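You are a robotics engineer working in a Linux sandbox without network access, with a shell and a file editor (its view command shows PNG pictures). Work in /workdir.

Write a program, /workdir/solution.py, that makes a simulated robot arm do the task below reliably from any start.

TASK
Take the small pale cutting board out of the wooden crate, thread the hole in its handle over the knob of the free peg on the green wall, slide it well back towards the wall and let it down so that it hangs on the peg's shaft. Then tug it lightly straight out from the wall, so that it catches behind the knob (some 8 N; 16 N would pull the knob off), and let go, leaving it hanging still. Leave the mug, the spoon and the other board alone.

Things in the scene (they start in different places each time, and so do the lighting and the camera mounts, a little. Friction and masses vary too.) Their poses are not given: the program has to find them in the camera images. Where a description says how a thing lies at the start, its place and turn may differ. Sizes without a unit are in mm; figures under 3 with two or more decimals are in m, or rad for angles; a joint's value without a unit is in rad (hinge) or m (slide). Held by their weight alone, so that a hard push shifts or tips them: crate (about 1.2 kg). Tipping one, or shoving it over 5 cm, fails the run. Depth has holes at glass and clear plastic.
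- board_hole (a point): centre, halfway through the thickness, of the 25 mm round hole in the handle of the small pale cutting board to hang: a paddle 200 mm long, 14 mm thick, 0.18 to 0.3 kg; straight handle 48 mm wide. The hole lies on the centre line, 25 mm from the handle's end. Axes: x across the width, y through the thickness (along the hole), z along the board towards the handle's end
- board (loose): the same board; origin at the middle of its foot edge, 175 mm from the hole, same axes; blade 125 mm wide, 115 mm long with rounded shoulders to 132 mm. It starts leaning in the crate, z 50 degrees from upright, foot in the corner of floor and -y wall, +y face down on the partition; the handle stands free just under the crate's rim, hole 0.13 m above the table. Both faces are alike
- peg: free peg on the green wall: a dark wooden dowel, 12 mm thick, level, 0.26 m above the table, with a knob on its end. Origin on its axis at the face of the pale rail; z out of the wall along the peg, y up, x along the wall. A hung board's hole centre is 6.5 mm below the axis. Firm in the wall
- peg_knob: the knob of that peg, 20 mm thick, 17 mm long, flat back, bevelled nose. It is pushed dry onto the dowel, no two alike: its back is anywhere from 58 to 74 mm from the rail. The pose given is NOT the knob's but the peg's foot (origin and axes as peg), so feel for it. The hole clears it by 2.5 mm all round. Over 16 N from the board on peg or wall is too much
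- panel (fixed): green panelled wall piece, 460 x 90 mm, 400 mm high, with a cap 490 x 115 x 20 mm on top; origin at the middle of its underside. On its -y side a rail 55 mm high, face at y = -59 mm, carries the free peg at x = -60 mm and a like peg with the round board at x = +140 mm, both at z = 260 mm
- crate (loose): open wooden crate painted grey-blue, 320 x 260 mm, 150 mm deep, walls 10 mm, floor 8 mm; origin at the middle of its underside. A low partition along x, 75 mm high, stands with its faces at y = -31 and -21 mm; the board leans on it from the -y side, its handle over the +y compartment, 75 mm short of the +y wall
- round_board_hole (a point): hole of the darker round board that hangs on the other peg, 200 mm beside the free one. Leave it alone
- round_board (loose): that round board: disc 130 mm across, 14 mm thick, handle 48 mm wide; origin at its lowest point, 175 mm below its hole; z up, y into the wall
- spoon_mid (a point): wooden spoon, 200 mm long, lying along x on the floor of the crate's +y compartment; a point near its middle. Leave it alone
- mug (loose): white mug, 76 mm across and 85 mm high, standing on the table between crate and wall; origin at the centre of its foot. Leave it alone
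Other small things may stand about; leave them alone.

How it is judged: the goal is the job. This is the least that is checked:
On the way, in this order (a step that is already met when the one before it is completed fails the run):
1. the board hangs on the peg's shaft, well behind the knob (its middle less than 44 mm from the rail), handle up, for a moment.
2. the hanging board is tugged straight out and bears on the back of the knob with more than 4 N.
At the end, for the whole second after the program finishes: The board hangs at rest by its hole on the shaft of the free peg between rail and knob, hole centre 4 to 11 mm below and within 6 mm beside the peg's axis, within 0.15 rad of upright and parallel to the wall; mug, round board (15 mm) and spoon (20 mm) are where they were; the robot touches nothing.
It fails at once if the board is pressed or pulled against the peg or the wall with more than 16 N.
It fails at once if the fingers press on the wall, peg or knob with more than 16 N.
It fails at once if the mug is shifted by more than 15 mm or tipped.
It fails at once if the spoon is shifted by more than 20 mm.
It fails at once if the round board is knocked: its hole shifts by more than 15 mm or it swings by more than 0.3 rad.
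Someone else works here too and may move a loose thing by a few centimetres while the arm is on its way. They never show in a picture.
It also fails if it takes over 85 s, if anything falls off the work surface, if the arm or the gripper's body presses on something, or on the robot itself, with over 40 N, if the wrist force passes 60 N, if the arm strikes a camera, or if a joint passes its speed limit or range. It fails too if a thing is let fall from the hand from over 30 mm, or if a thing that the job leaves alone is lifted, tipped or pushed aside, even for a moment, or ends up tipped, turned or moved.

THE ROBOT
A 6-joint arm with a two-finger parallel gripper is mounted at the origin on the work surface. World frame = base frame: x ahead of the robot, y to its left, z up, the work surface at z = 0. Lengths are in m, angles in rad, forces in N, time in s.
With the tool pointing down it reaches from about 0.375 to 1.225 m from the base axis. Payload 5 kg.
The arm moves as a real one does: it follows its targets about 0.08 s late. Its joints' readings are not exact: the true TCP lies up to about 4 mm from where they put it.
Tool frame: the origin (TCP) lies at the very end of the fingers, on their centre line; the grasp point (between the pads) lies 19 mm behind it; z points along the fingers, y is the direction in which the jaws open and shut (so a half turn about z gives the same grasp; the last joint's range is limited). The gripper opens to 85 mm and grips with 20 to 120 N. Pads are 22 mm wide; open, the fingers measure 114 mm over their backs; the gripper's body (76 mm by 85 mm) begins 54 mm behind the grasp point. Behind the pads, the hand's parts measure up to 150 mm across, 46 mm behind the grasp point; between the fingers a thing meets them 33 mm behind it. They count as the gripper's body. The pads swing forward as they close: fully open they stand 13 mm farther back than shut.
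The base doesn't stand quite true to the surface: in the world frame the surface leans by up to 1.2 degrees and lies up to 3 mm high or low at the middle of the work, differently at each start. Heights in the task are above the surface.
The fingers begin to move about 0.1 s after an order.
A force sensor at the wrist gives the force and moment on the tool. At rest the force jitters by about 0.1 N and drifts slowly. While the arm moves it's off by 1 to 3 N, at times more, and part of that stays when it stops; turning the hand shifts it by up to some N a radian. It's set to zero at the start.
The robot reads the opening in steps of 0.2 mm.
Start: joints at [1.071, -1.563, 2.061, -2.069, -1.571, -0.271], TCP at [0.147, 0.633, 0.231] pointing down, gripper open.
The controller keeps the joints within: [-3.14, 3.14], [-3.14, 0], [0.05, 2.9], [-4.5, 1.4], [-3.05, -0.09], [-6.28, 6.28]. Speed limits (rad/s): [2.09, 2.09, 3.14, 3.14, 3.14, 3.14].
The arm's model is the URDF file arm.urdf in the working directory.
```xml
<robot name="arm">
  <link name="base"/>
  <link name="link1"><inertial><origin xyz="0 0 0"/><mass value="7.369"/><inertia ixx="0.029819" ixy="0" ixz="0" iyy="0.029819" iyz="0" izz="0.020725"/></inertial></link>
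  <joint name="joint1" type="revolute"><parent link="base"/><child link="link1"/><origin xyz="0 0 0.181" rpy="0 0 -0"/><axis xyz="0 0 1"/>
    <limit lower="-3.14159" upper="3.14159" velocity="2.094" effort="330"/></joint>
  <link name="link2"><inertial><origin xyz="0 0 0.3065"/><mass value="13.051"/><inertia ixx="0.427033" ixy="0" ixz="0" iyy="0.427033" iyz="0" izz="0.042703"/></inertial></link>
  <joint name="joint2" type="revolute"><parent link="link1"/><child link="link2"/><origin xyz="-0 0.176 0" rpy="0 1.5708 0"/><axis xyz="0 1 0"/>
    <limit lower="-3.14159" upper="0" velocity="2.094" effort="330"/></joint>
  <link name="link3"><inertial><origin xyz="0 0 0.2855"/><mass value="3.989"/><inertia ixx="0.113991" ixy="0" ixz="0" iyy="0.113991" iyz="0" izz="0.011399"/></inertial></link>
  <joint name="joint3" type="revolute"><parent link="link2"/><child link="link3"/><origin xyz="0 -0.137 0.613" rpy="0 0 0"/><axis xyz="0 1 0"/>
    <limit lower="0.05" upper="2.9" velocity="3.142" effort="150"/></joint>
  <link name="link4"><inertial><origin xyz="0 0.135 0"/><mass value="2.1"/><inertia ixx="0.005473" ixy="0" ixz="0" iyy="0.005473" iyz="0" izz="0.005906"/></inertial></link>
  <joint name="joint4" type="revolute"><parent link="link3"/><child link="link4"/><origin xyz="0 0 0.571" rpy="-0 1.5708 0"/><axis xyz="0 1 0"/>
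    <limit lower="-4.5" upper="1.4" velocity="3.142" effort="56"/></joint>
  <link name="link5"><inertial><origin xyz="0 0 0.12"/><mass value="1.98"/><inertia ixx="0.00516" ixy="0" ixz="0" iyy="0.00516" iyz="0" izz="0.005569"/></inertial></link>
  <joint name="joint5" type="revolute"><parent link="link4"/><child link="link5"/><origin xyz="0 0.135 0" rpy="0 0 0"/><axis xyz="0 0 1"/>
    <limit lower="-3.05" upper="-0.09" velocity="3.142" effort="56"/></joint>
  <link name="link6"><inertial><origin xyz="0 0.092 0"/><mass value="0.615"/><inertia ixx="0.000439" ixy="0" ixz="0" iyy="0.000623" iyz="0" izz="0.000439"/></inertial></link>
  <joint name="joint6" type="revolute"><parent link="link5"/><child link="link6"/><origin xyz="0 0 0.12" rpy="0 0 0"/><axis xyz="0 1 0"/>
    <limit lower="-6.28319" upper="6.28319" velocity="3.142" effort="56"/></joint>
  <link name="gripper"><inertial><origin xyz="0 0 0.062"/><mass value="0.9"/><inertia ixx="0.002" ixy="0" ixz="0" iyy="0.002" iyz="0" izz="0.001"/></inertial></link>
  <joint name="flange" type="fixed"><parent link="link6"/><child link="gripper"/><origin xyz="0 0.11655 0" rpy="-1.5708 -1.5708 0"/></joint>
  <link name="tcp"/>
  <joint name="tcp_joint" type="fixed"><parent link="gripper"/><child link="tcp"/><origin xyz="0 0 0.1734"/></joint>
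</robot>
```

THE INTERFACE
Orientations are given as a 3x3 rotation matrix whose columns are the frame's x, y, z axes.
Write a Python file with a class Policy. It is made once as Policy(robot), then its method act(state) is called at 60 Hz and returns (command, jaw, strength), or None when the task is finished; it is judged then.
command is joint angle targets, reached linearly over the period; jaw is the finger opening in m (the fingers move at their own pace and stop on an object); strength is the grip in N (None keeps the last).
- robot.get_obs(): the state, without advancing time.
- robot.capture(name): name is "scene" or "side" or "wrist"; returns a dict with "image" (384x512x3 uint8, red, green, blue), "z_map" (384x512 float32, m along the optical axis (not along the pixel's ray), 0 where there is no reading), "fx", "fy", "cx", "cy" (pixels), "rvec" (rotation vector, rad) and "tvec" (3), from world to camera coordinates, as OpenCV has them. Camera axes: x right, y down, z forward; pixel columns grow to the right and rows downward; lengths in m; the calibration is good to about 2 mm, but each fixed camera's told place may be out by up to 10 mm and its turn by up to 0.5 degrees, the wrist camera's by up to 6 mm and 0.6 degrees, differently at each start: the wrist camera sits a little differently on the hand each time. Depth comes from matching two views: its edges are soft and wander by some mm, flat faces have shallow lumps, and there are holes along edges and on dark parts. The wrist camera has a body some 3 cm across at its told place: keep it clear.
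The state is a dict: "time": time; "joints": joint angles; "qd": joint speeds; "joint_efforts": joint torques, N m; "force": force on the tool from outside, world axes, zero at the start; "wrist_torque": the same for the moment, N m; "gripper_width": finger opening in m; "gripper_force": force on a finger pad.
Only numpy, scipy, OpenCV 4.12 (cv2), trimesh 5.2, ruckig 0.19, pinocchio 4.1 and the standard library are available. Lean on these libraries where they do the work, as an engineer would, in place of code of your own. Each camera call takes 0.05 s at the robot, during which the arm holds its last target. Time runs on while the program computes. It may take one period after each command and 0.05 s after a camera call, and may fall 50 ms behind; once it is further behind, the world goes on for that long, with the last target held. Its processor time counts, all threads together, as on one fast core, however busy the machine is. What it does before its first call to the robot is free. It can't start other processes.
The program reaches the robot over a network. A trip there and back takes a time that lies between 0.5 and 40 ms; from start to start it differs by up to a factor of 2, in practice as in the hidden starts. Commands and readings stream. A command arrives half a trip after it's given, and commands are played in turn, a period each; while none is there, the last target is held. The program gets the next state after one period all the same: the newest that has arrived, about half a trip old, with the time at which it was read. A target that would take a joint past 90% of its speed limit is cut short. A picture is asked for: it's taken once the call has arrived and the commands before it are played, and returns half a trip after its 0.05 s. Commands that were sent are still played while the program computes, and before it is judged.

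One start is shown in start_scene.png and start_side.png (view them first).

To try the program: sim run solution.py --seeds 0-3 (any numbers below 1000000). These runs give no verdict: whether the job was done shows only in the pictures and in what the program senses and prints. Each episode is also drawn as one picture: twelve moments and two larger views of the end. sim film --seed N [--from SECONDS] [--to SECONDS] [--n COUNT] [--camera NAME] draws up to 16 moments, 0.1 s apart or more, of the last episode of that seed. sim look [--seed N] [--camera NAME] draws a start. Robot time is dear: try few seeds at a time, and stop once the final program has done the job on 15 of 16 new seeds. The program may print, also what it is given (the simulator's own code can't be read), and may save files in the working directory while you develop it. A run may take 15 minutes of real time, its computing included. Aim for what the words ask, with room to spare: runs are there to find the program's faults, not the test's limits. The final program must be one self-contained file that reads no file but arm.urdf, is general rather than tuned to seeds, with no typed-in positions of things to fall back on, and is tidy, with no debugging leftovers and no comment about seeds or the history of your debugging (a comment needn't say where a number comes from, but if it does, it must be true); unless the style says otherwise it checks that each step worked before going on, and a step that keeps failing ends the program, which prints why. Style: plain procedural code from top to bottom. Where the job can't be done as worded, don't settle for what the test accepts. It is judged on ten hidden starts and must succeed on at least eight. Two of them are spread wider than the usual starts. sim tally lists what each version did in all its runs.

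View /workdir/start_scene.png

View /workdir/start_side.png

```bash
cd /workdir; ls -la; sim --help; sim run --help; sim look --help; sim film --help; nproc; python3 -c "import matplotlib; print('mpl')"
```

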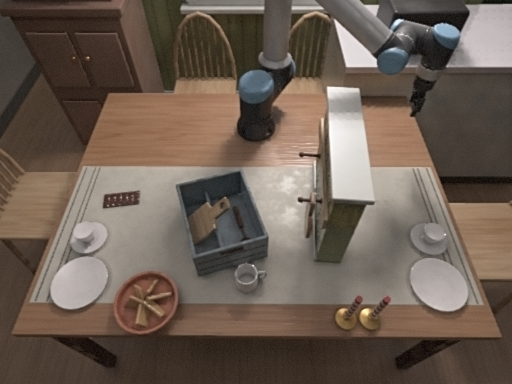

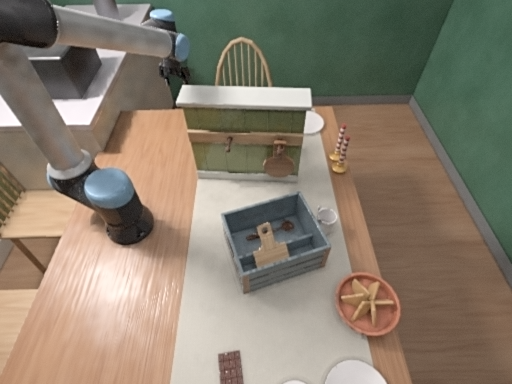

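```text
total 532
drwxr-xr-x  3 agent agent   4096 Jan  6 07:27 .
drwxr-xr-x 23 root  root    4096 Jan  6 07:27 ..
-rw-r--r--  1 agent agent   2861 Jan  1  1970 arm.urdf
drwxr-xr-x  2 agent agent   4096 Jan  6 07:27 pics
-rw-r--r--  1 agent agent 268364 Jan  1  1970 start_scene.png
-rw-r--r--  1 agent agent 256096 Jan  1  1970 start_side.png
usage: sim [-h] {run,look,film,tally} ...

positional arguments:
  {run,look,film,tally}

options:
  -h, --help            show this help message and exit
usage: sim run [-h] [--seeds SEEDS] [--film] program

positional arguments:
  program

options:
  -h, --help     show this help message and exit
  --seeds SEEDS
  --film
usage: sim look [-h] [--seed SEED] [--camera CAMERA]

options:
  -h, --help       show this help message and exit
  --seed SEED
  --camera CAMERA
usage: sim film [-h] [--seed SEED] [--from START] [--to STOP] [--n N]
                [--camera CAMERA]

options:
  -h, --help       show this help message and exit
  --seed SEED
  --from START
  --to STOP
  --n N
  --camera CAMERA
4
Traceback (most recent call last):
  File "<string>", line 1, in <module>
    import matplotlib; print('mpl')
    ^^^^^^^^^^^^^^^^^
ModuleNotFoundError: No module named 'matplotlib'
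```

```bash
cd /workdir; for s in 1 2 3 4 5 6; do sim look --seed $s; done; sim look --seed 1 --camera wrist; ls pics; sim tally; python3 -c "import cv2,pinocchio,ruckig,scipy;print(scipy.__version__)"
```

```text
picture: /workdir/pics/look_1.png
picture: /workdir/pics/look_2.png
picture: /workdir/pics/look_3.png
picture: /workdir/pics/look_4.png
picture: /workdir/pics/look_5.png
picture: /workdir/pics/look_6.png
picture: /workdir/pics/look_7.png
look_1.png
look_2.png
look_3.png
look_4.png
look_5.png
look_6.png
look_7.png
no runs yet
1.16.1
```

```bash
cd /workdir; python3 -c "
import cv2,numpy as np
im=[cv2.imread(f'pics/look_{i}.png') for i in range(1,8)]
print([i.shape for i in im])
cv2.imwrite('m.png',np.vstack([np.hstack(im[0:3]),np.hstack(im[3:6])]))
"
```

View /workdir/m.png

View /workdir/pics/look_7.png

```text
[(384, 512, 3), (384, 512, 3), (384, 512, 3), (384, 512, 3), (384, 512, 3), (384, 512, 3), (384, 512, 3)]
```

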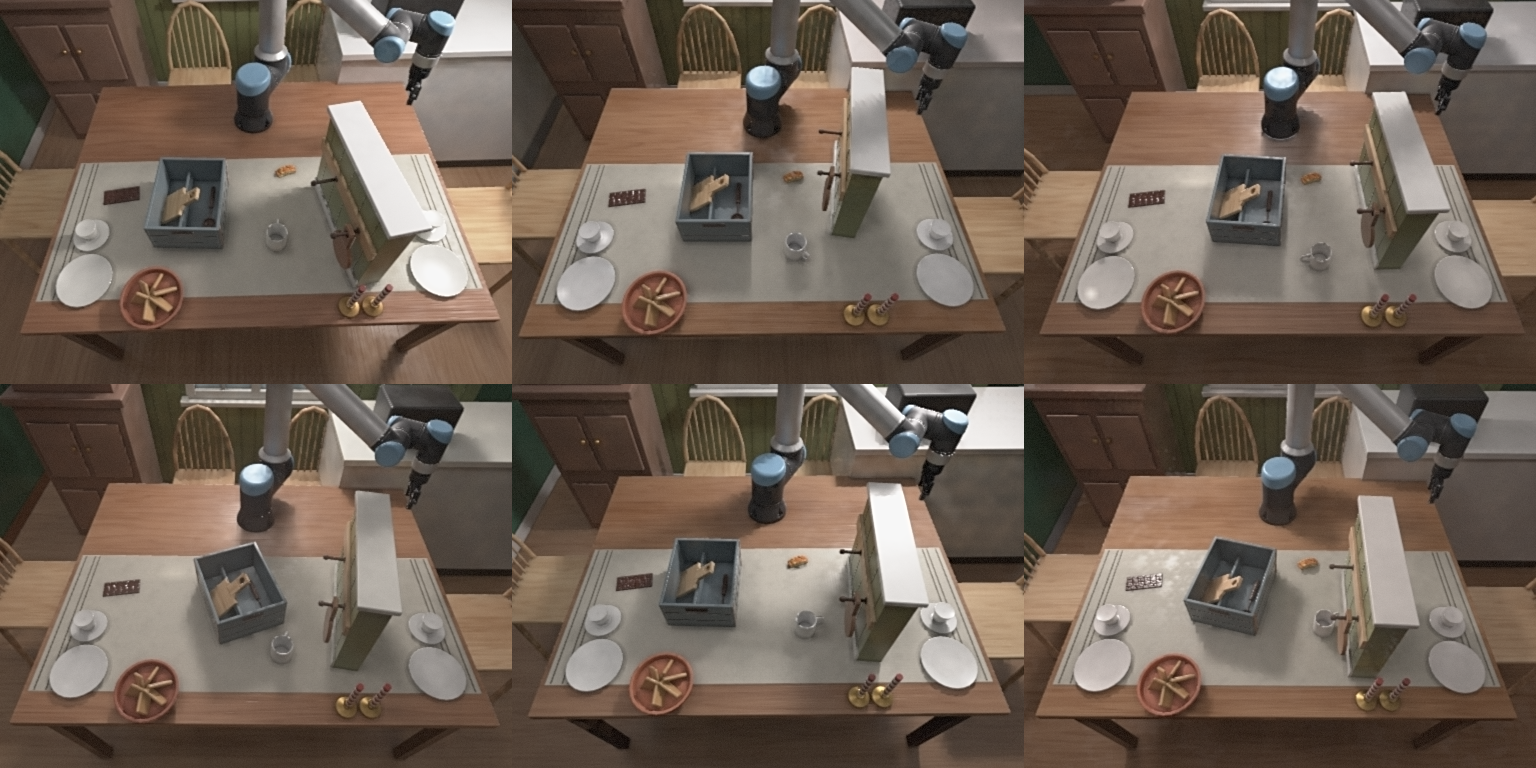

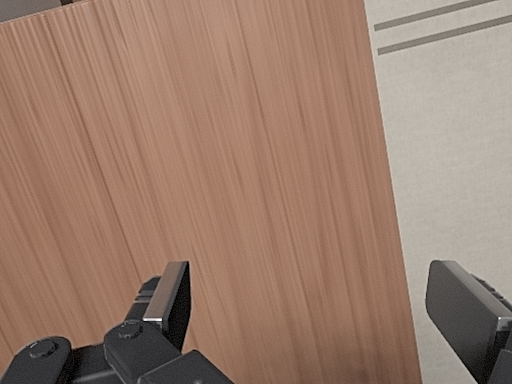

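```bash
cd /workdir; mkdir -p d; cat > dump.py <<'E'
import numpy as np, pickle, os, time
class Policy:
    def __init__(s, robot): s.r=robot
    def act(s, st):
        d={n:s.r.capture(n) for n in ('scene','side','wrist')}
        d['st']=st
        k=len([f for f in os.listdir('d') if f.startswith('start')])
        fn='d/start_%d.pkl'%(time.time()*1000%1e9)
        pickle.dump(d,open(fn,'wb')); print(fn, st)
        return None
E
sim run dump.py --seeds 0-5; ls d pics
```

```text
seed 0: ran (1.46 s)
  peaks (forces smoothed over 0.04 s; joint_speed as a share of its limit): {'wrist_N': 0.03, 'joint_speed': 0.0}
  printed:
    d/start_220779988.pkl {'time': 0.0, 'joints': array([ 1.07099733, -1.56330128,  2.06120495, -2.0687991 , -1.57079871,
           -0.27100701]), 'qd': array([ 6.32942815e-04, -2.74520930e-04, -1.20798789e-03,  7.17328198e-05,
           -9.39266248e-04, -3.19709334e-05]), 'joint_efforts': array([ 6.21164436e-02, -4.31881665e+01, -4.11607685e+01, -4.09219507e+00,
           -1.08309711e-03,  1.67651988e-03]), 'force': array([0., 0., 0.]), 'wrist_torque': array([-7.89015563e-05, -1.11017010e-03,  6.71553441e-04]), 'gripper_force': 0.0, 'gripper_width': 0.08549}
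seed 1: ran (1.46 s)
  peaks (forces smoothed over 0.04 s; joint_speed as a share of its limit): {'wrist_N': 0.03, 'joint_speed': 0.0}
  printed:
    d/start_220776940.pkl {'time': 0.0, 'joints': array([ 1.07100052, -1.5632983 ,  2.06120032, -2.0688023 , -1.57079784,
           -0.27099834]), 'qd': array([-8.05624143e-06,  2.59176191e-04, -8.70353386e-04,  1.18756059e-04,
            1.21223812e-03,  7.81133663e-04]), 'joint_efforts': array([-9.12784468e-01, -4.18090771e+01, -4.15718239e+01, -4.12937849e+00,
           -1.34171135e-02,  4.15488124e-03]), 'force': array([0., 0., 0.]), 'wrist_torque': array([0.0128675 , 0.00857784, 0.00484862]), 'gripper_force': 0.0, 'gripper_width': 0.08549}
seed 2: ran (1.46 s)
  peaks (forces smoothed over 0.04 s; joint_speed as a share of its limit): {'wrist_N': 0.03, 'joint_speed': 0.0}
  printed:
    d/start_220778011.pkl {'time': 0.0, 'joints': array([ 1.0710049 , -1.56329828,  2.06120241, -2.06879925, -1.57080136,
           -0.2709958 ]), 'qd': array([-0.00037259, -0.00044854,  0.0006531 , -0.00012779,  0.00074778,
           -0.00092105]), 'joint_efforts': array([ 2.95014434e-01, -4.35109192e+01, -4.10621745e+01, -4.08272206e+00,
            3.47883706e-03, -3.22411345e-03]), 'force': array([0., 0., 0.]), 'wrist_torque': array([-0.00019753,  0.00186937,  0.00140968]), 'gripper_force': 0.0, 'gripper_width': 0.08549}
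seed 3: ran (1.46 s)
  peaks (forces smoothed over 0.04 s; joint_speed as a share of its limit): {'wrist_N': 0.03, 'joint_speed': 0.0}
  printed:
    d/start_220777668.pkl {'time': 0.0, 'joints': array([ 1.07100171, -1.56329883,  2.06119931, -2.06879976, -1.5707936 ,
           -0.2710001 ]), 'qd': array([-2.42172569e-04,  5.67237458e-04, -2.76022747e-05,  6.07118641e-04,
            4.47070150e-05, -6.04956706e-04]), 'joint_efforts': array([ 1.08992580e+00, -4.35756755e+01, -4.10437372e+01, -4.07660450e+00,
            4.31314953e-02, -7.40792063e-04]), 'force': array([0., 0., 0.]), 'wrist_torque': array([-0.01012987,  0.00158662,  0.00772226]), 'gripper_force': 0.0, 'gripper_width': 0.08549}
seed 4: ran (1.46 s)
  peaks (forces smoothed over 0.04 s; joint_speed as a share of its limit): {'wrist_N': 0.02, 'joint_speed': 0.0}
  printed:
    d/start_220788934.pkl {'time': 0.0, 'joints': array([ 1.07100122, -1.56329821,  2.06120152, -2.06879715, -1.5707971 ,
           -0.2710003 ]), 'qd': array([ 2.54681791e-04,  1.75826913e-04,  1.94091791e-04, -6.51564904e-04,
           -3.30575251e-04,  5.61677872e-05]), 'joint_efforts': array([-6.78257431e-01, -4.18347290e+01, -4.15739255e+01, -4.12826814e+00,
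           -1.05513421e-02, -2.35389532e-03]), 'force': array([0., 0., 0.]), 'wrist_torque': array([ 0.00179696, -0.00336091,  0.01572743]), 'gripper_force': 0.0, 'gripper_width': 0.08549}
seed 5: ran (1.46 s)
  peaks (forces smoothed over 0.04 s; joint_speed as a share of its limit): {'wrist_N': 0.03, 'joint_speed': 0.0}
  printed:
    d/start_220787796.pkl {'time': 0.0, 'joints': array([ 1.07100195, -1.56330158,  2.06120078, -2.06880466, -1.57079659,
           -0.27100422]), 'qd': array([ 0.00040892,  0.00102312, -0.00042159, -0.00042873,  0.00045741,
            0.00014228]), 'joint_efforts': array([ 1.14606045e-01, -4.35978997e+01, -4.10439044e+01, -4.07723391e+00,
           -1.16159721e-02,  1.97982748e-03]), 'force': array([0., 0., 0.]), 'wrist_torque': array([-0.01513593, -0.00532347, -0.00129131]), 'gripper_force': 0.0, 'gripper_width': 0.08549}
6 run
d:
start_220776940.pkl
start_220777668.pkl
start_220778011.pkl
start_220779988.pkl
start_220787796.pkl
start_220788934.pkl

pics:
look_1.png
look_2.png
look_3.png
look_4.png
look_5.png
look_6.png
look_7.png
```

```bash
cd /workdir/d; mv start_220779988.pkl s0.pkl; mv start_220776940.pkl s1.pkl; mv start_220778011.pkl s2.pkl; mv start_220777668.pkl s3.pkl; mv start_220788934.pkl s4.pkl; mv start_220787796.pkl s5.pkl; cd ..
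cat > t1.py <<'E'
import pickle,numpy as np,cv2,pinocchio as pin
np.set_printoptions(precision=4,suppress=True)
m=pin.buildModelFromUrdf('arm.urdf');D=m.createData();fid=m.getFrameId('tcp')
def fk(q):
    pin.framesForwardKinematics(m,D,q);return D.oMf[fid].homogeneous.copy()
def camT(c):
    R=cv2.Rodrigues(np.array(c['rvec']))[0];T=np.eye(4);T[:3,:3]=R.T;T[:3,3]=-R.T@np.ravel(c['tvec']);return T
def cloud(c):
    v,u=np.mgrid[:384,:512];z=c['z_map'];P=np.dstack([(u-c['cx'])/c['fx']*z,(v-c['cy'])/c['fy']*z,z]);T=camT(c);return P@T[:3,:3].T+T[:3,3]
if __name__=='__main__':
  rows=[]
  for s in range(6):
    d=pickle.load(open(f'd/s{s}.pkl','rb'))
    T=fk(d['st']['joints'])
    if s==0: print(T)
    for n in ('scene','side','wrist'):
        c=d[n]
        if s<2: print(n,c['fx'],c['fy'],c['cx'],c['cy'],camT(c)[:3,3])
    print(np.linalg.inv(T)@camT(d['wrist']))
    if s<2:
      r=[]
      for n in ('scene','side','wrist'):
        P=cloud(d[n]);im=cv2.applyColorMap(np.clip((P[...,2]+.03)/.48*255,0,255).astype('u1'),cv2.COLORMAP_TURBO);im[d[n]['z_map']==0]=0;r.append(im)
      rows.append(np.hstack(r))
  cv2.imwrite('m.png',np.vstack(rows))
E
python3 t1.py
```

View /workdir/m.png

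```text
[[ 0.2268  0.9739  0.      0.1474]
 [ 0.9739 -0.2268  0.0001  0.6331]
 [ 0.0001  0.     -1.      0.2313]
 [ 0.      0.      0.      1.    ]]
scene 345.3991468706452 345.3991468706452 253.1845346114475 194.68750174753538 [ 1.2734 -0.0526  1.1933]
side 309.14679628806783 309.14679628806783 257.6688121510117 193.89412721540737 [ 0.494  -0.7496  1.0533]
wrist 398.70847775905196 398.70847775905196 252.1208623739446 187.04946941307824 [0.1399 0.7072 0.3737]
[[ 0.0017 -0.9599 -0.2804  0.0705]
 [ 1.      0.0013  0.0013 -0.0242]
 [-0.0009 -0.2804  0.9599 -0.1424]
 [ 0.      0.      0.      1.    ]]
scene 345.3991468706452 345.3991468706452 253.1845346114475 194.68750174753538 [ 1.2785 -0.0161  1.1758]
side 309.14679628806783 309.14679628806783 257.6688121510117 193.89412721540737 [ 0.5278 -0.7396  1.0562]
wrist 398.70847775905196 398.70847775905196 252.1208623739446 187.04946941307824 [0.1399 0.7072 0.3737]
[[ 0.0017 -0.9599 -0.2804  0.0705]
 [ 1.      0.0013  0.0013 -0.0242]
 [-0.0009 -0.2804  0.9599 -0.1424]
 [ 0.      0.      0.      1.    ]]
[[ 0.0017 -0.9599 -0.2804  0.0705]
 [ 1.      0.0013  0.0013 -0.0241]
 [-0.0009 -0.2804  0.9599 -0.1424]
 [ 0.      0.      0.      1.    ]]
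[[ 0.0017 -0.9599 -0.2804  0.0705]
 [ 1.      0.0013  0.0013 -0.0241]
 [-0.0009 -0.2804  0.9599 -0.1424]
 [ 0.      0.      0.      1.    ]]
[[ 0.0017 -0.9599 -0.2804  0.0705]
 [ 1.      0.0013  0.0013 -0.0242]
 [-0.0009 -0.2804  0.9599 -0.1424]
 [ 0.      0.      0.      1.    ]]
[[ 0.0017 -0.9599 -0.2804  0.0705]
 [ 1.      0.0013  0.0013 -0.0241]
 [-0.0009 -0.2804  0.9599 -0.1424]
 [ 0.      0.      0.      1.    ]]
```

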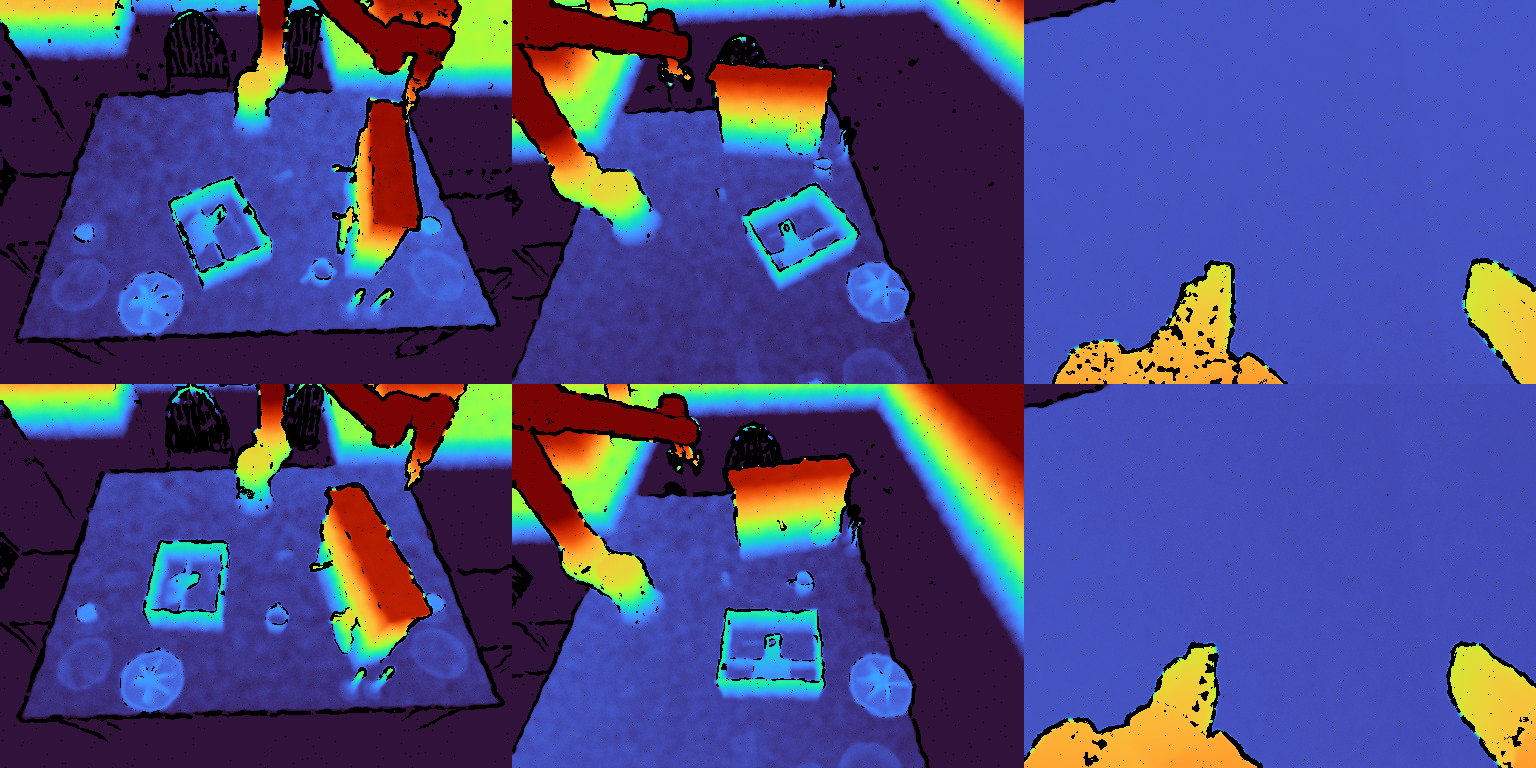

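```bash
cd /workdir; cat > t2.py <<'E'
from t1 import *
from scipy import ndimage
ims=[]
for s in range(6):
    d=pickle.load(open(f'd/s{s}.pkl','rb'))
    c=d['wrist'];ims.append(cv2.resize(c['image'][230:,100:,::-1],None,fx=2,fy=2,interpolation=cv2.INTER_CUBIC))
    T=np.linalg.inv(fk(d['st']['joints']));P=cloud(c)@T[:3,:3].T+T[:3,3]
    ok=(c['z_map']>0)&(c['z_map']<.2)
    for sg in(-1,1):
        Q=P[ok&(P[...,1]*sg>0.03)&(P[...,2]>-.045)&(abs(P[...,1])<.056)]
        print(s,sg,len(Q),np.percentile(Q,[5,50,95],axis=0).T.ravel()*1e3)
    for n in('scene','side'):
        c=d[n];P=cloud(c)[c['z_map']>0]
        W=P[(abs(P[:,2])<.04)&(P[:,0]>.2)&(P[:,0]<.9)&(abs(P[:,1])<.6)]
        for t in(.02,.008,.005,.004):
            A=np.c_[W[:,:2],np.ones(len(W))];p=np.linalg.lstsq(A,W[:,2],rcond=None)[0];W=W[abs(A@p-W[:,2])<t]
        h=P[:,2]-P[:,:2]@p[:2]-p[2]
        print(' ',n,p)
        for lo,hi in((.405,.435),(.125,.165)):
            Q=P[(h>lo)&(h<hi)&(P[:,0]>.1)&(P[:,0]<1.1)&(abs(P[:,1])<.8)]
            g=np.zeros((200,320),'u1');ij=((Q[:,:2]-[.1,-.8])/.005).astype(int);g[ij[:,0],ij[:,1]]=1
            nl,lab=cv2.connectedComponents(cv2.dilate(g,np.ones((3,3))));l=lab[ij[:,0],ij[:,1]]
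            for k in range(1,nl):
                if (l==k).sum()>200: print('     ',lo,(l==k).sum(),np.hstack(cv2.minAreaRect(Q[l==k,:2].astype('f4'))))
cv2.imwrite('m.png',np.vstack([np.hstack(ims[i:i+2]) for i in(0,2,4)]))
E
python3 t2.py
```

View /workdir/m.png

```text
0 -1 2009 [-13.2556   3.7314   7.2854 -52.076  -42.9791 -39.755  -43.6517 -33.0625
 -13.0496]
0 1 4080 [-13.3963  -0.4158   7.3564  44.7847  45.6638  50.8002 -43.6635 -32.3124
 -17.1182]
  scene [-0.0052  0.017   0.0073]
      0.405 4499 [ 0.572   0.4022  0.1193  0.5021 79.4825]
      0.125 800 [ 0.624  -0.1386  0.3399  0.2642 25.3379]
      0.125 267 [ 0.7441  0.3452  0.1619  0.0851 27.0841]
  side [-0.0043  0.0156 -0.0008]
      0.405 1888 [ 0.5735  0.4059  0.133   0.4807 78.8135]
      0.125 699 [ 0.5658  0.3426  0.0953  0.4593 82.4667]
      0.125 1144 [ 0.6331 -0.131   0.3328  0.2749 24.4952]
1 -1 1790 [-12.5952   5.8208   8.2581 -55.1106 -47.7292 -45.4705 -44.0401 -33.755
 -12.335 ]
1 1 4032 [-12.2838   1.155    8.3991  38.3707  39.2516  48.265  -43.9195 -33.3066
 -17.1806]
  scene [-0.015   0.0014  0.0058]
      0.405 5103 [ 0.6294  0.3393  0.4869  0.121  10.085 ]
      0.125 1000 [ 0.5298 -0.2558  0.2693  0.343  86.9306]
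      0.125 261 [0.5465 0.2658 0.3246 0.0442 7.3574]
      0.125 247 [ 0.8274  0.3595  0.1397  0.0685 64.9966]
  side [-0.0201 -0.0014  0.0093]
      0.405 2007 [ 0.624   0.3345  0.4783  0.1298 10.5884]
      0.125 1310 [ 0.5232 -0.2555  0.2732  0.3264 86.8234]
      0.125 709 [0.6267 0.2804 0.4674 0.086  7.0532]
2 -1 2268 [-14.2209   2.7834   6.4163 -53.2499 -43.996  -41.1602 -43.5869 -32.1835
  -9.7487]
2 1 4268 [-14.9796  -1.6658   5.7539  43.0141  43.8505  50.302  -43.8504 -32.8121
 -16.3138]
  scene [-0.0017  0.0195  0.004 ]
      0.405 3381 [ 0.3926  0.3406  0.1127  0.4852 80.7039]
      0.125 821 [ 0.4676 -0.1697  0.2593  0.3469 89.8475]
  side [ 0.011   0.0169 -0.0039]
      0.405 2059 [ 0.4003  0.3474  0.132   0.49   81.0196]
      0.125 710 [ 0.3903  0.2861  0.089   0.462  82.9549]
      0.125 1217 [ 0.4866 -0.1602  0.2797  0.3258 89.914 ]
3 -1 1906 [ -7.5558   7.6247  11.3277 -53.6414 -44.7129 -41.7416 -43.9012 -34.8115
 -14.1433]
3 1 3972 [-10.2131   3.2645  11.3376  42.3613  43.2268  49.4456 -44.0196 -33.7
 -18.5059]
  scene [ 0.0195  0.0017 -0.0149]
      0.405 4232 [0.5117 0.378  0.4896 0.1168 2.4523]
      0.125 704 [ 0.4777 -0.1278  0.2595  0.3375 85.8133]
      0.125 390 [ 0.6992  0.3373  0.2012  0.0921 50.0746]
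  side [ 0.0222 -0.0008 -0.0217]
      0.405 1980 [0.5165 0.3871 0.4844 0.1324 3.2862]
      0.125 731 [0.5293 0.3424 0.4923 0.1264 3.7098]
      0.125 1128 [ 0.4866 -0.1137  0.2802  0.3256 85.9106]
4 -1 2102 [ -4.3399   8.7832  11.8416 -53.6511 -44.5866 -41.8082 -43.3409 -29.8911
  -9.9415]
4 1 4670 [ -8.8375   4.2339  12.1006  42.1723  42.9943  48.9768 -43.802  -30.7554
 -12.8956]
  scene [-0.0177 -0.0052  0.0288]
      0.405 4146 [ 0.5599  0.3571  0.112   0.4883 80.616 ]
      0.125 809 [ 0.4849 -0.0693  0.3406  0.2665 21.2945]
      0.125 249 [ 0.7275  0.2989  0.1592  0.0925 33.9271]
  side [-0.0153  0.0008  0.0094]
      0.405 2039 [ 0.5601  0.3574  0.1328  0.4719 78.163 ]
      0.125 1061 [ 0.4903 -0.0622  0.3291  0.2773 22.164 ]
      0.125 715 [ 0.5376  0.3055  0.0971  0.4669 80.939 ]
5 -1 1833 [ -4.2046  11.6998  14.5719 -52.816  -43.9846 -40.5369 -43.5759 -30.7362
  -2.9809]
5 1 3756 [ -6.522    6.1465  14.051   44.3057  45.0838  49.9778 -43.8104 -30.563
 -14.3259]
  scene [-0.0027  0.012   0.004 ]
      0.405 4309 [ 0.5627  0.3683  0.1179  0.493  85.5463]
      0.125 861 [ 0.4816 -0.261   0.2679  0.3424 88.9495]
      0.125 269 [ 0.7391  0.3241  0.1549  0.0752 30.6714]
  side [0.0015 0.0214 0.0051]
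      0.405 1868 [ 0.5524  0.3759  0.1324  0.4791 84.6747]
      0.125 1232 [ 0.4828 -0.2481  0.2769  0.3209 87.1509]
      0.125 708 [ 0.5527  0.3186  0.1076  0.4646 86.909 ]
```

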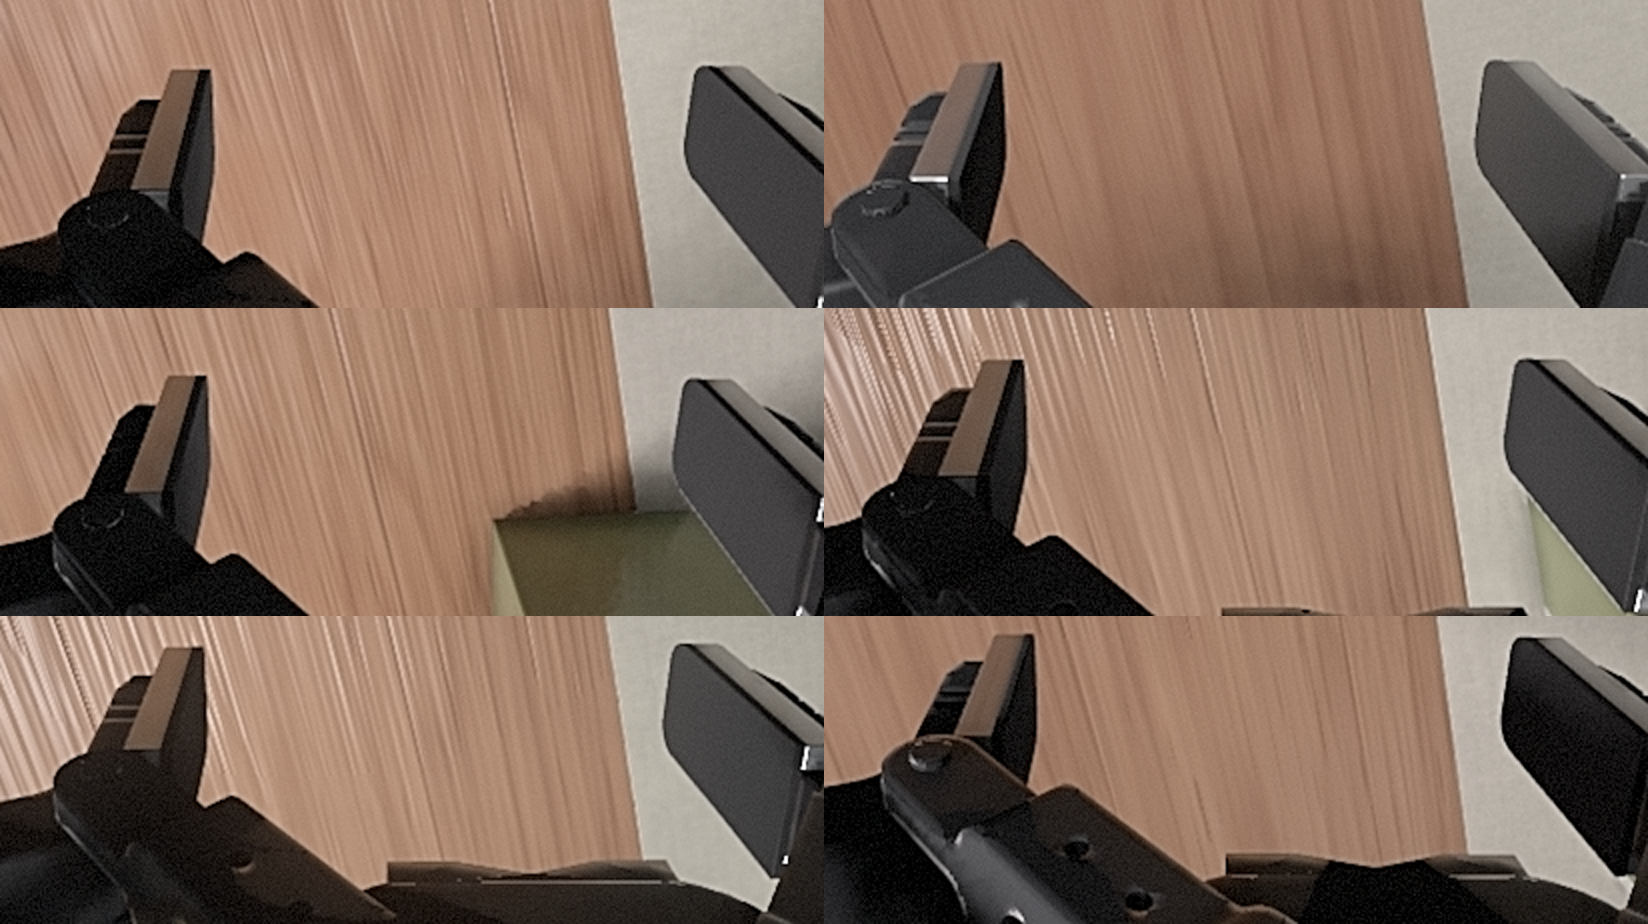

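```bash
cd /workdir; cat > base.py <<'E'
import cv2
import numpy as np
import pinocchio as pin
from scipy.optimize import least_squares
from scipy.spatial.transform import Rotation

DT = 1 / 60
OPEN = 0.085
TILT = np.radians(60)
MODEL = pin.buildModelFromUrdf("arm.urdf")
DATA = MODEL.createData()
TCP = MODEL.getFrameId("tcp")
Q_LOW = np.array([-3.14, -3.14, 0.05, -4.5, -3.05, -6.28])
Q_HIGH = np.array([3.14, 0.0, 2.9, 1.4, -0.09, 6.28])
class Failure(Exception): pass
def unit(v): return v / np.linalg.norm(v)
def pose(R, p):
    T = np.eye(4); T[:3, :3], T[:3, 3] = R, p
    return T
def shift(x, y, z): return pose(np.eye(3), [x, y, z])
def apply(T, P): return P @ T[:3, :3].T + T[:3, 3]
inv=np.linalg.inv
def frame_yz(y, z, p):
    z = unit(z); x = unit(np.cross(y, z))
    return pose(np.column_stack([x, np.cross(z, x), z]), p)
def fk(q):
    pin.framesForwardKinematics(MODEL, DATA, q)
    return DATA.oMf[TCP].homogeneous.copy()
def ik(T, q):
    q = q.copy()
    for _ in range(100):
        now = fk(q)
        err = np.r_[T[:3, 3] - now[:3, 3], pin.log3(T[:3, :3] @ now[:3, :3].T)]
        if np.abs(err).max() < 1e-6: return q
        J = pin.computeFrameJacobian(MODEL, DATA, q, TCP, pin.LOCAL_WORLD_ALIGNED)
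        step = np.linalg.solve(J.T @ J + 1e-6 * np.eye(6), J.T @ err)
        q += step * min(1, 0.3 / np.abs(step).max())
    raise Failure("ik")
def ease(s): return s**3*(10-15*s+6*s*s)
def hold(arm, t):
    for _ in range(round(t/DT)): yield
def move_joints(arm, q):
    q0=arm.q.copy(); n=int(max(.4,np.max(abs(q-q0)/[1.1,1.1,1.4,1.6,1.6,2.])*1.875)/DT)
    for i in range(1,n+1):
        arm.q=q0+(q-q0)*ease(i/n); yield
def move(arm,T,speed=.35):
    A=fk(arm.q); w=pin.log3(T[:3,:3]@A[:3,:3].T); d=T[:3,3]-A[:3,3]
    L=np.linalg.norm(d)
    n=int(max(.3,1.875*L/speed,1.875*np.linalg.norm(w)/1.2,np.sqrt(5.8*L/1.2))/DT)
    for i in range(1,n+1):
        s=ease(i/n); arm.q=ik(pose(pin.exp3(w*s)@A[:3,:3],A[:3,3]+d*s),arm.q); yield
def snap(arm,name):
    c=dict(arm.robot.capture(name)); R=cv2.Rodrigues(np.array(c['rvec'],float))[0]
    c['pose']=inv(pose(R,np.ravel(c['tvec']))); return c
def cloud(c):
    v,u=np.mgrid[:384,:512];z=c['z_map'];return apply(c['pose'],np.dstack([(u-c['cx'])/c['fx']*z,(v-c['cy'])/c['fy']*z,z]))
def fit_plane(P,tols):
    Q=P
    for t in tols:
        m=Q.mean(0);n=np.linalg.eigh(np.cov(Q.T))[1][:,0];Q=P[abs((P-m)@n)<t]
    return m,n
def rect(P,size):
    ij=((P[:,:2]-P[:,:2].min(0))/.005).astype(int);g=np.zeros(ij.max(0)+1,'u1');g[tuple(ij.T)]=1
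    nl,lab=cv2.connectedComponents(cv2.dilate(g,np.ones((5,5))));l=lab[tuple(ij.T)];best=(9,)
    for k in range(1,nl):
        if (l==k).sum()<150: continue
        c,(a,b),t=cv2.minAreaRect(P[l==k,:2].astype('f4'));t=np.radians(t)+(a<b)*np.pi/2
        e=abs(max(a,b)-size[0])+abs(min(a,b)-size[1])
        if e<best[0]: best=(e,np.array(c),np.array([-np.sin(t),np.cos(t),0]))
    return best
def survey(c):
    P=cloud(c)[c['z_map']>0];P=P[(P[:,0]>.1)&(P[:,0]<1.1)&(abs(P[:,1])<.8)]
    m,n=fit_plane(P[abs(P[:,2])<.04][::5],(.02,.008,.005,.004));n=n*np.sign(n[2])
    tab=frame_yz([0,1,0],n,m);P=apply(inv(tab),P)
    _,wc,wy=rect(P[abs(P[:,2]-.42)<.015],(.49,.115));_,cc,cy=rect(P[abs(P[:,2]-.145)<.02],(.33,.27))
    to=np.r_[wc-cc,0];z=np.array([0,0,1.])
    return tab@frame_yz(wy*np.sign(wy@to),z,[*wc,0]),tab@frame_yz(cy*np.sign(cy@to),z,[*cc,0])
s,c=np.sin(TILT),np.cos(TILT)
HAND=pose(np.array([[0,-s,-c],[-1,0,0],[0,c,-s]]).T,[0,0,0])
GRASP=shift(0,0,.003)@HAND@shift(0,0,.016)
E
cat > ex1.py <<'E'
exec(open('base.py').read())
import types,pickle,time
def job(arm):
    out={}
    def rec(k):
        yield from hold(arm,.35)
        out[k]=snap(arm,'wrist');out[k]['st']=arm.state
    wall,crate=survey(snap(arm,'scene'));out['wall']=wall;out['crate']=crate
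    yield from rec('start')
    T=fk(arm.q);T[2,3]=.56
    yield from move(arm,T,.6)
    knob=wall@shift(-.06,-.059-.08,.26)
    view=knob@shift(0,-.07,.03)@GRASP
    high=shift(0,0,.56-view[2,3])@view
    g=arm.q.copy();g[0]=np.arctan2(high[1,3],high[0,3])-.4;g[5]+=np.pi-1
    q=ik(high,g);print(q,ik(view,q))
    yield from move_joints(arm,q)
    yield from move(arm,view,.5)
    yield from rec('p0')
    for k,o in enumerate([(0,-.03,0),(-.04,-.04,-.01),(.07,-.04,-.01),(0,-.02,.05)]):
        yield from move(arm,knob@shift(*o)@GRASP); yield from rec('p%d'%(k+1))
    yield from move(arm,view)
    a=np.radians(50)
    hole=crate@pose(Rotation.from_rotvec([-a,0,0]).as_matrix(),[0,.02,.128])
    yield from move(arm,hole@GRASP@shift(0,0,-.18));yield from rec('b0')
    yield from move(arm,hole@GRASP@shift(0,0,-.07));yield from rec('b1')
    fn='d/e1_%d.pkl'%(wall[0,3]*1000);print(fn,arm.q);pickle.dump(out,open(fn,'wb'))
class Policy:
    def __init__(s,r):
        s.arm=types.SimpleNamespace(robot=r,q=None,jaw=OPEN,grip=60);s.g=job(s.arm)
    def act(s,st):
        s.arm.state=st
        if s.arm.q is None:s.arm.q=np.array(st['joints'])
        try: next(s.g)
        except StopIteration: return None
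        return s.arm.q,s.arm.jaw,s.arm.grip
E
sim run ex1.py --seeds 0-2
```

```text
seed 0: ran (14.35 s)
  peaks (forces smoothed over 0.04 s; joint_speed as a share of its limit): {'wrist_N': 1.82, 'joint_speed': 0.53}
  printed:
    [-0.23521076 -2.01575408  1.87679142 -1.3927185  -1.03218729  1.5104647 ] [-0.23521069 -1.95548894  2.32870271 -1.90489406 -1.03218753  1.51046411]
    d/e1_569.pkl [-0.34197871 -1.59798649  2.29166319 -2.50323794 -1.80247088  0.76489705]
seed 1: ran (14.52 s)
  peaks (forces smoothed over 0.04 s; joint_speed as a share of its limit): {'wrist_N': 1.82, 'joint_speed': 0.53}
  printed:
    [-0.29760156 -1.69466822  1.60115266 -1.20537193 -1.11182157  1.03725004] [-0.29760156 -1.61596163  2.0399392  -1.72286507 -1.11182157  1.03725004]
    d/e1_623.pkl [-0.5312804  -1.62705657  2.31145717 -2.40743297 -1.8849663   1.06627656]
seed 2: ran (15.03 s)
  peaks (forces smoothed over 0.04 s; joint_speed as a share of its limit): {'wrist_N': 1.83, 'joint_speed': 0.53}
  printed:
    [-0.65636627 -2.34127828  1.9445225  -0.89256314 -1.09963601  1.00970577] [-0.65636626 -2.44772139  2.45923069 -1.30082822 -1.09963601  1.00970578]
    d/e1_391.pkl [-0.4573055  -1.80359166  2.44164991 -2.35766015 -1.86538608  1.09425668]
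seed 0 drawn, picture: /workdir/pics/film_9_0.png
seed 1 drawn, picture: /workdir/pics/film_9_1.png
seed 2 drawn, picture: /workdir/pics/film_9_2.png
3 run
```

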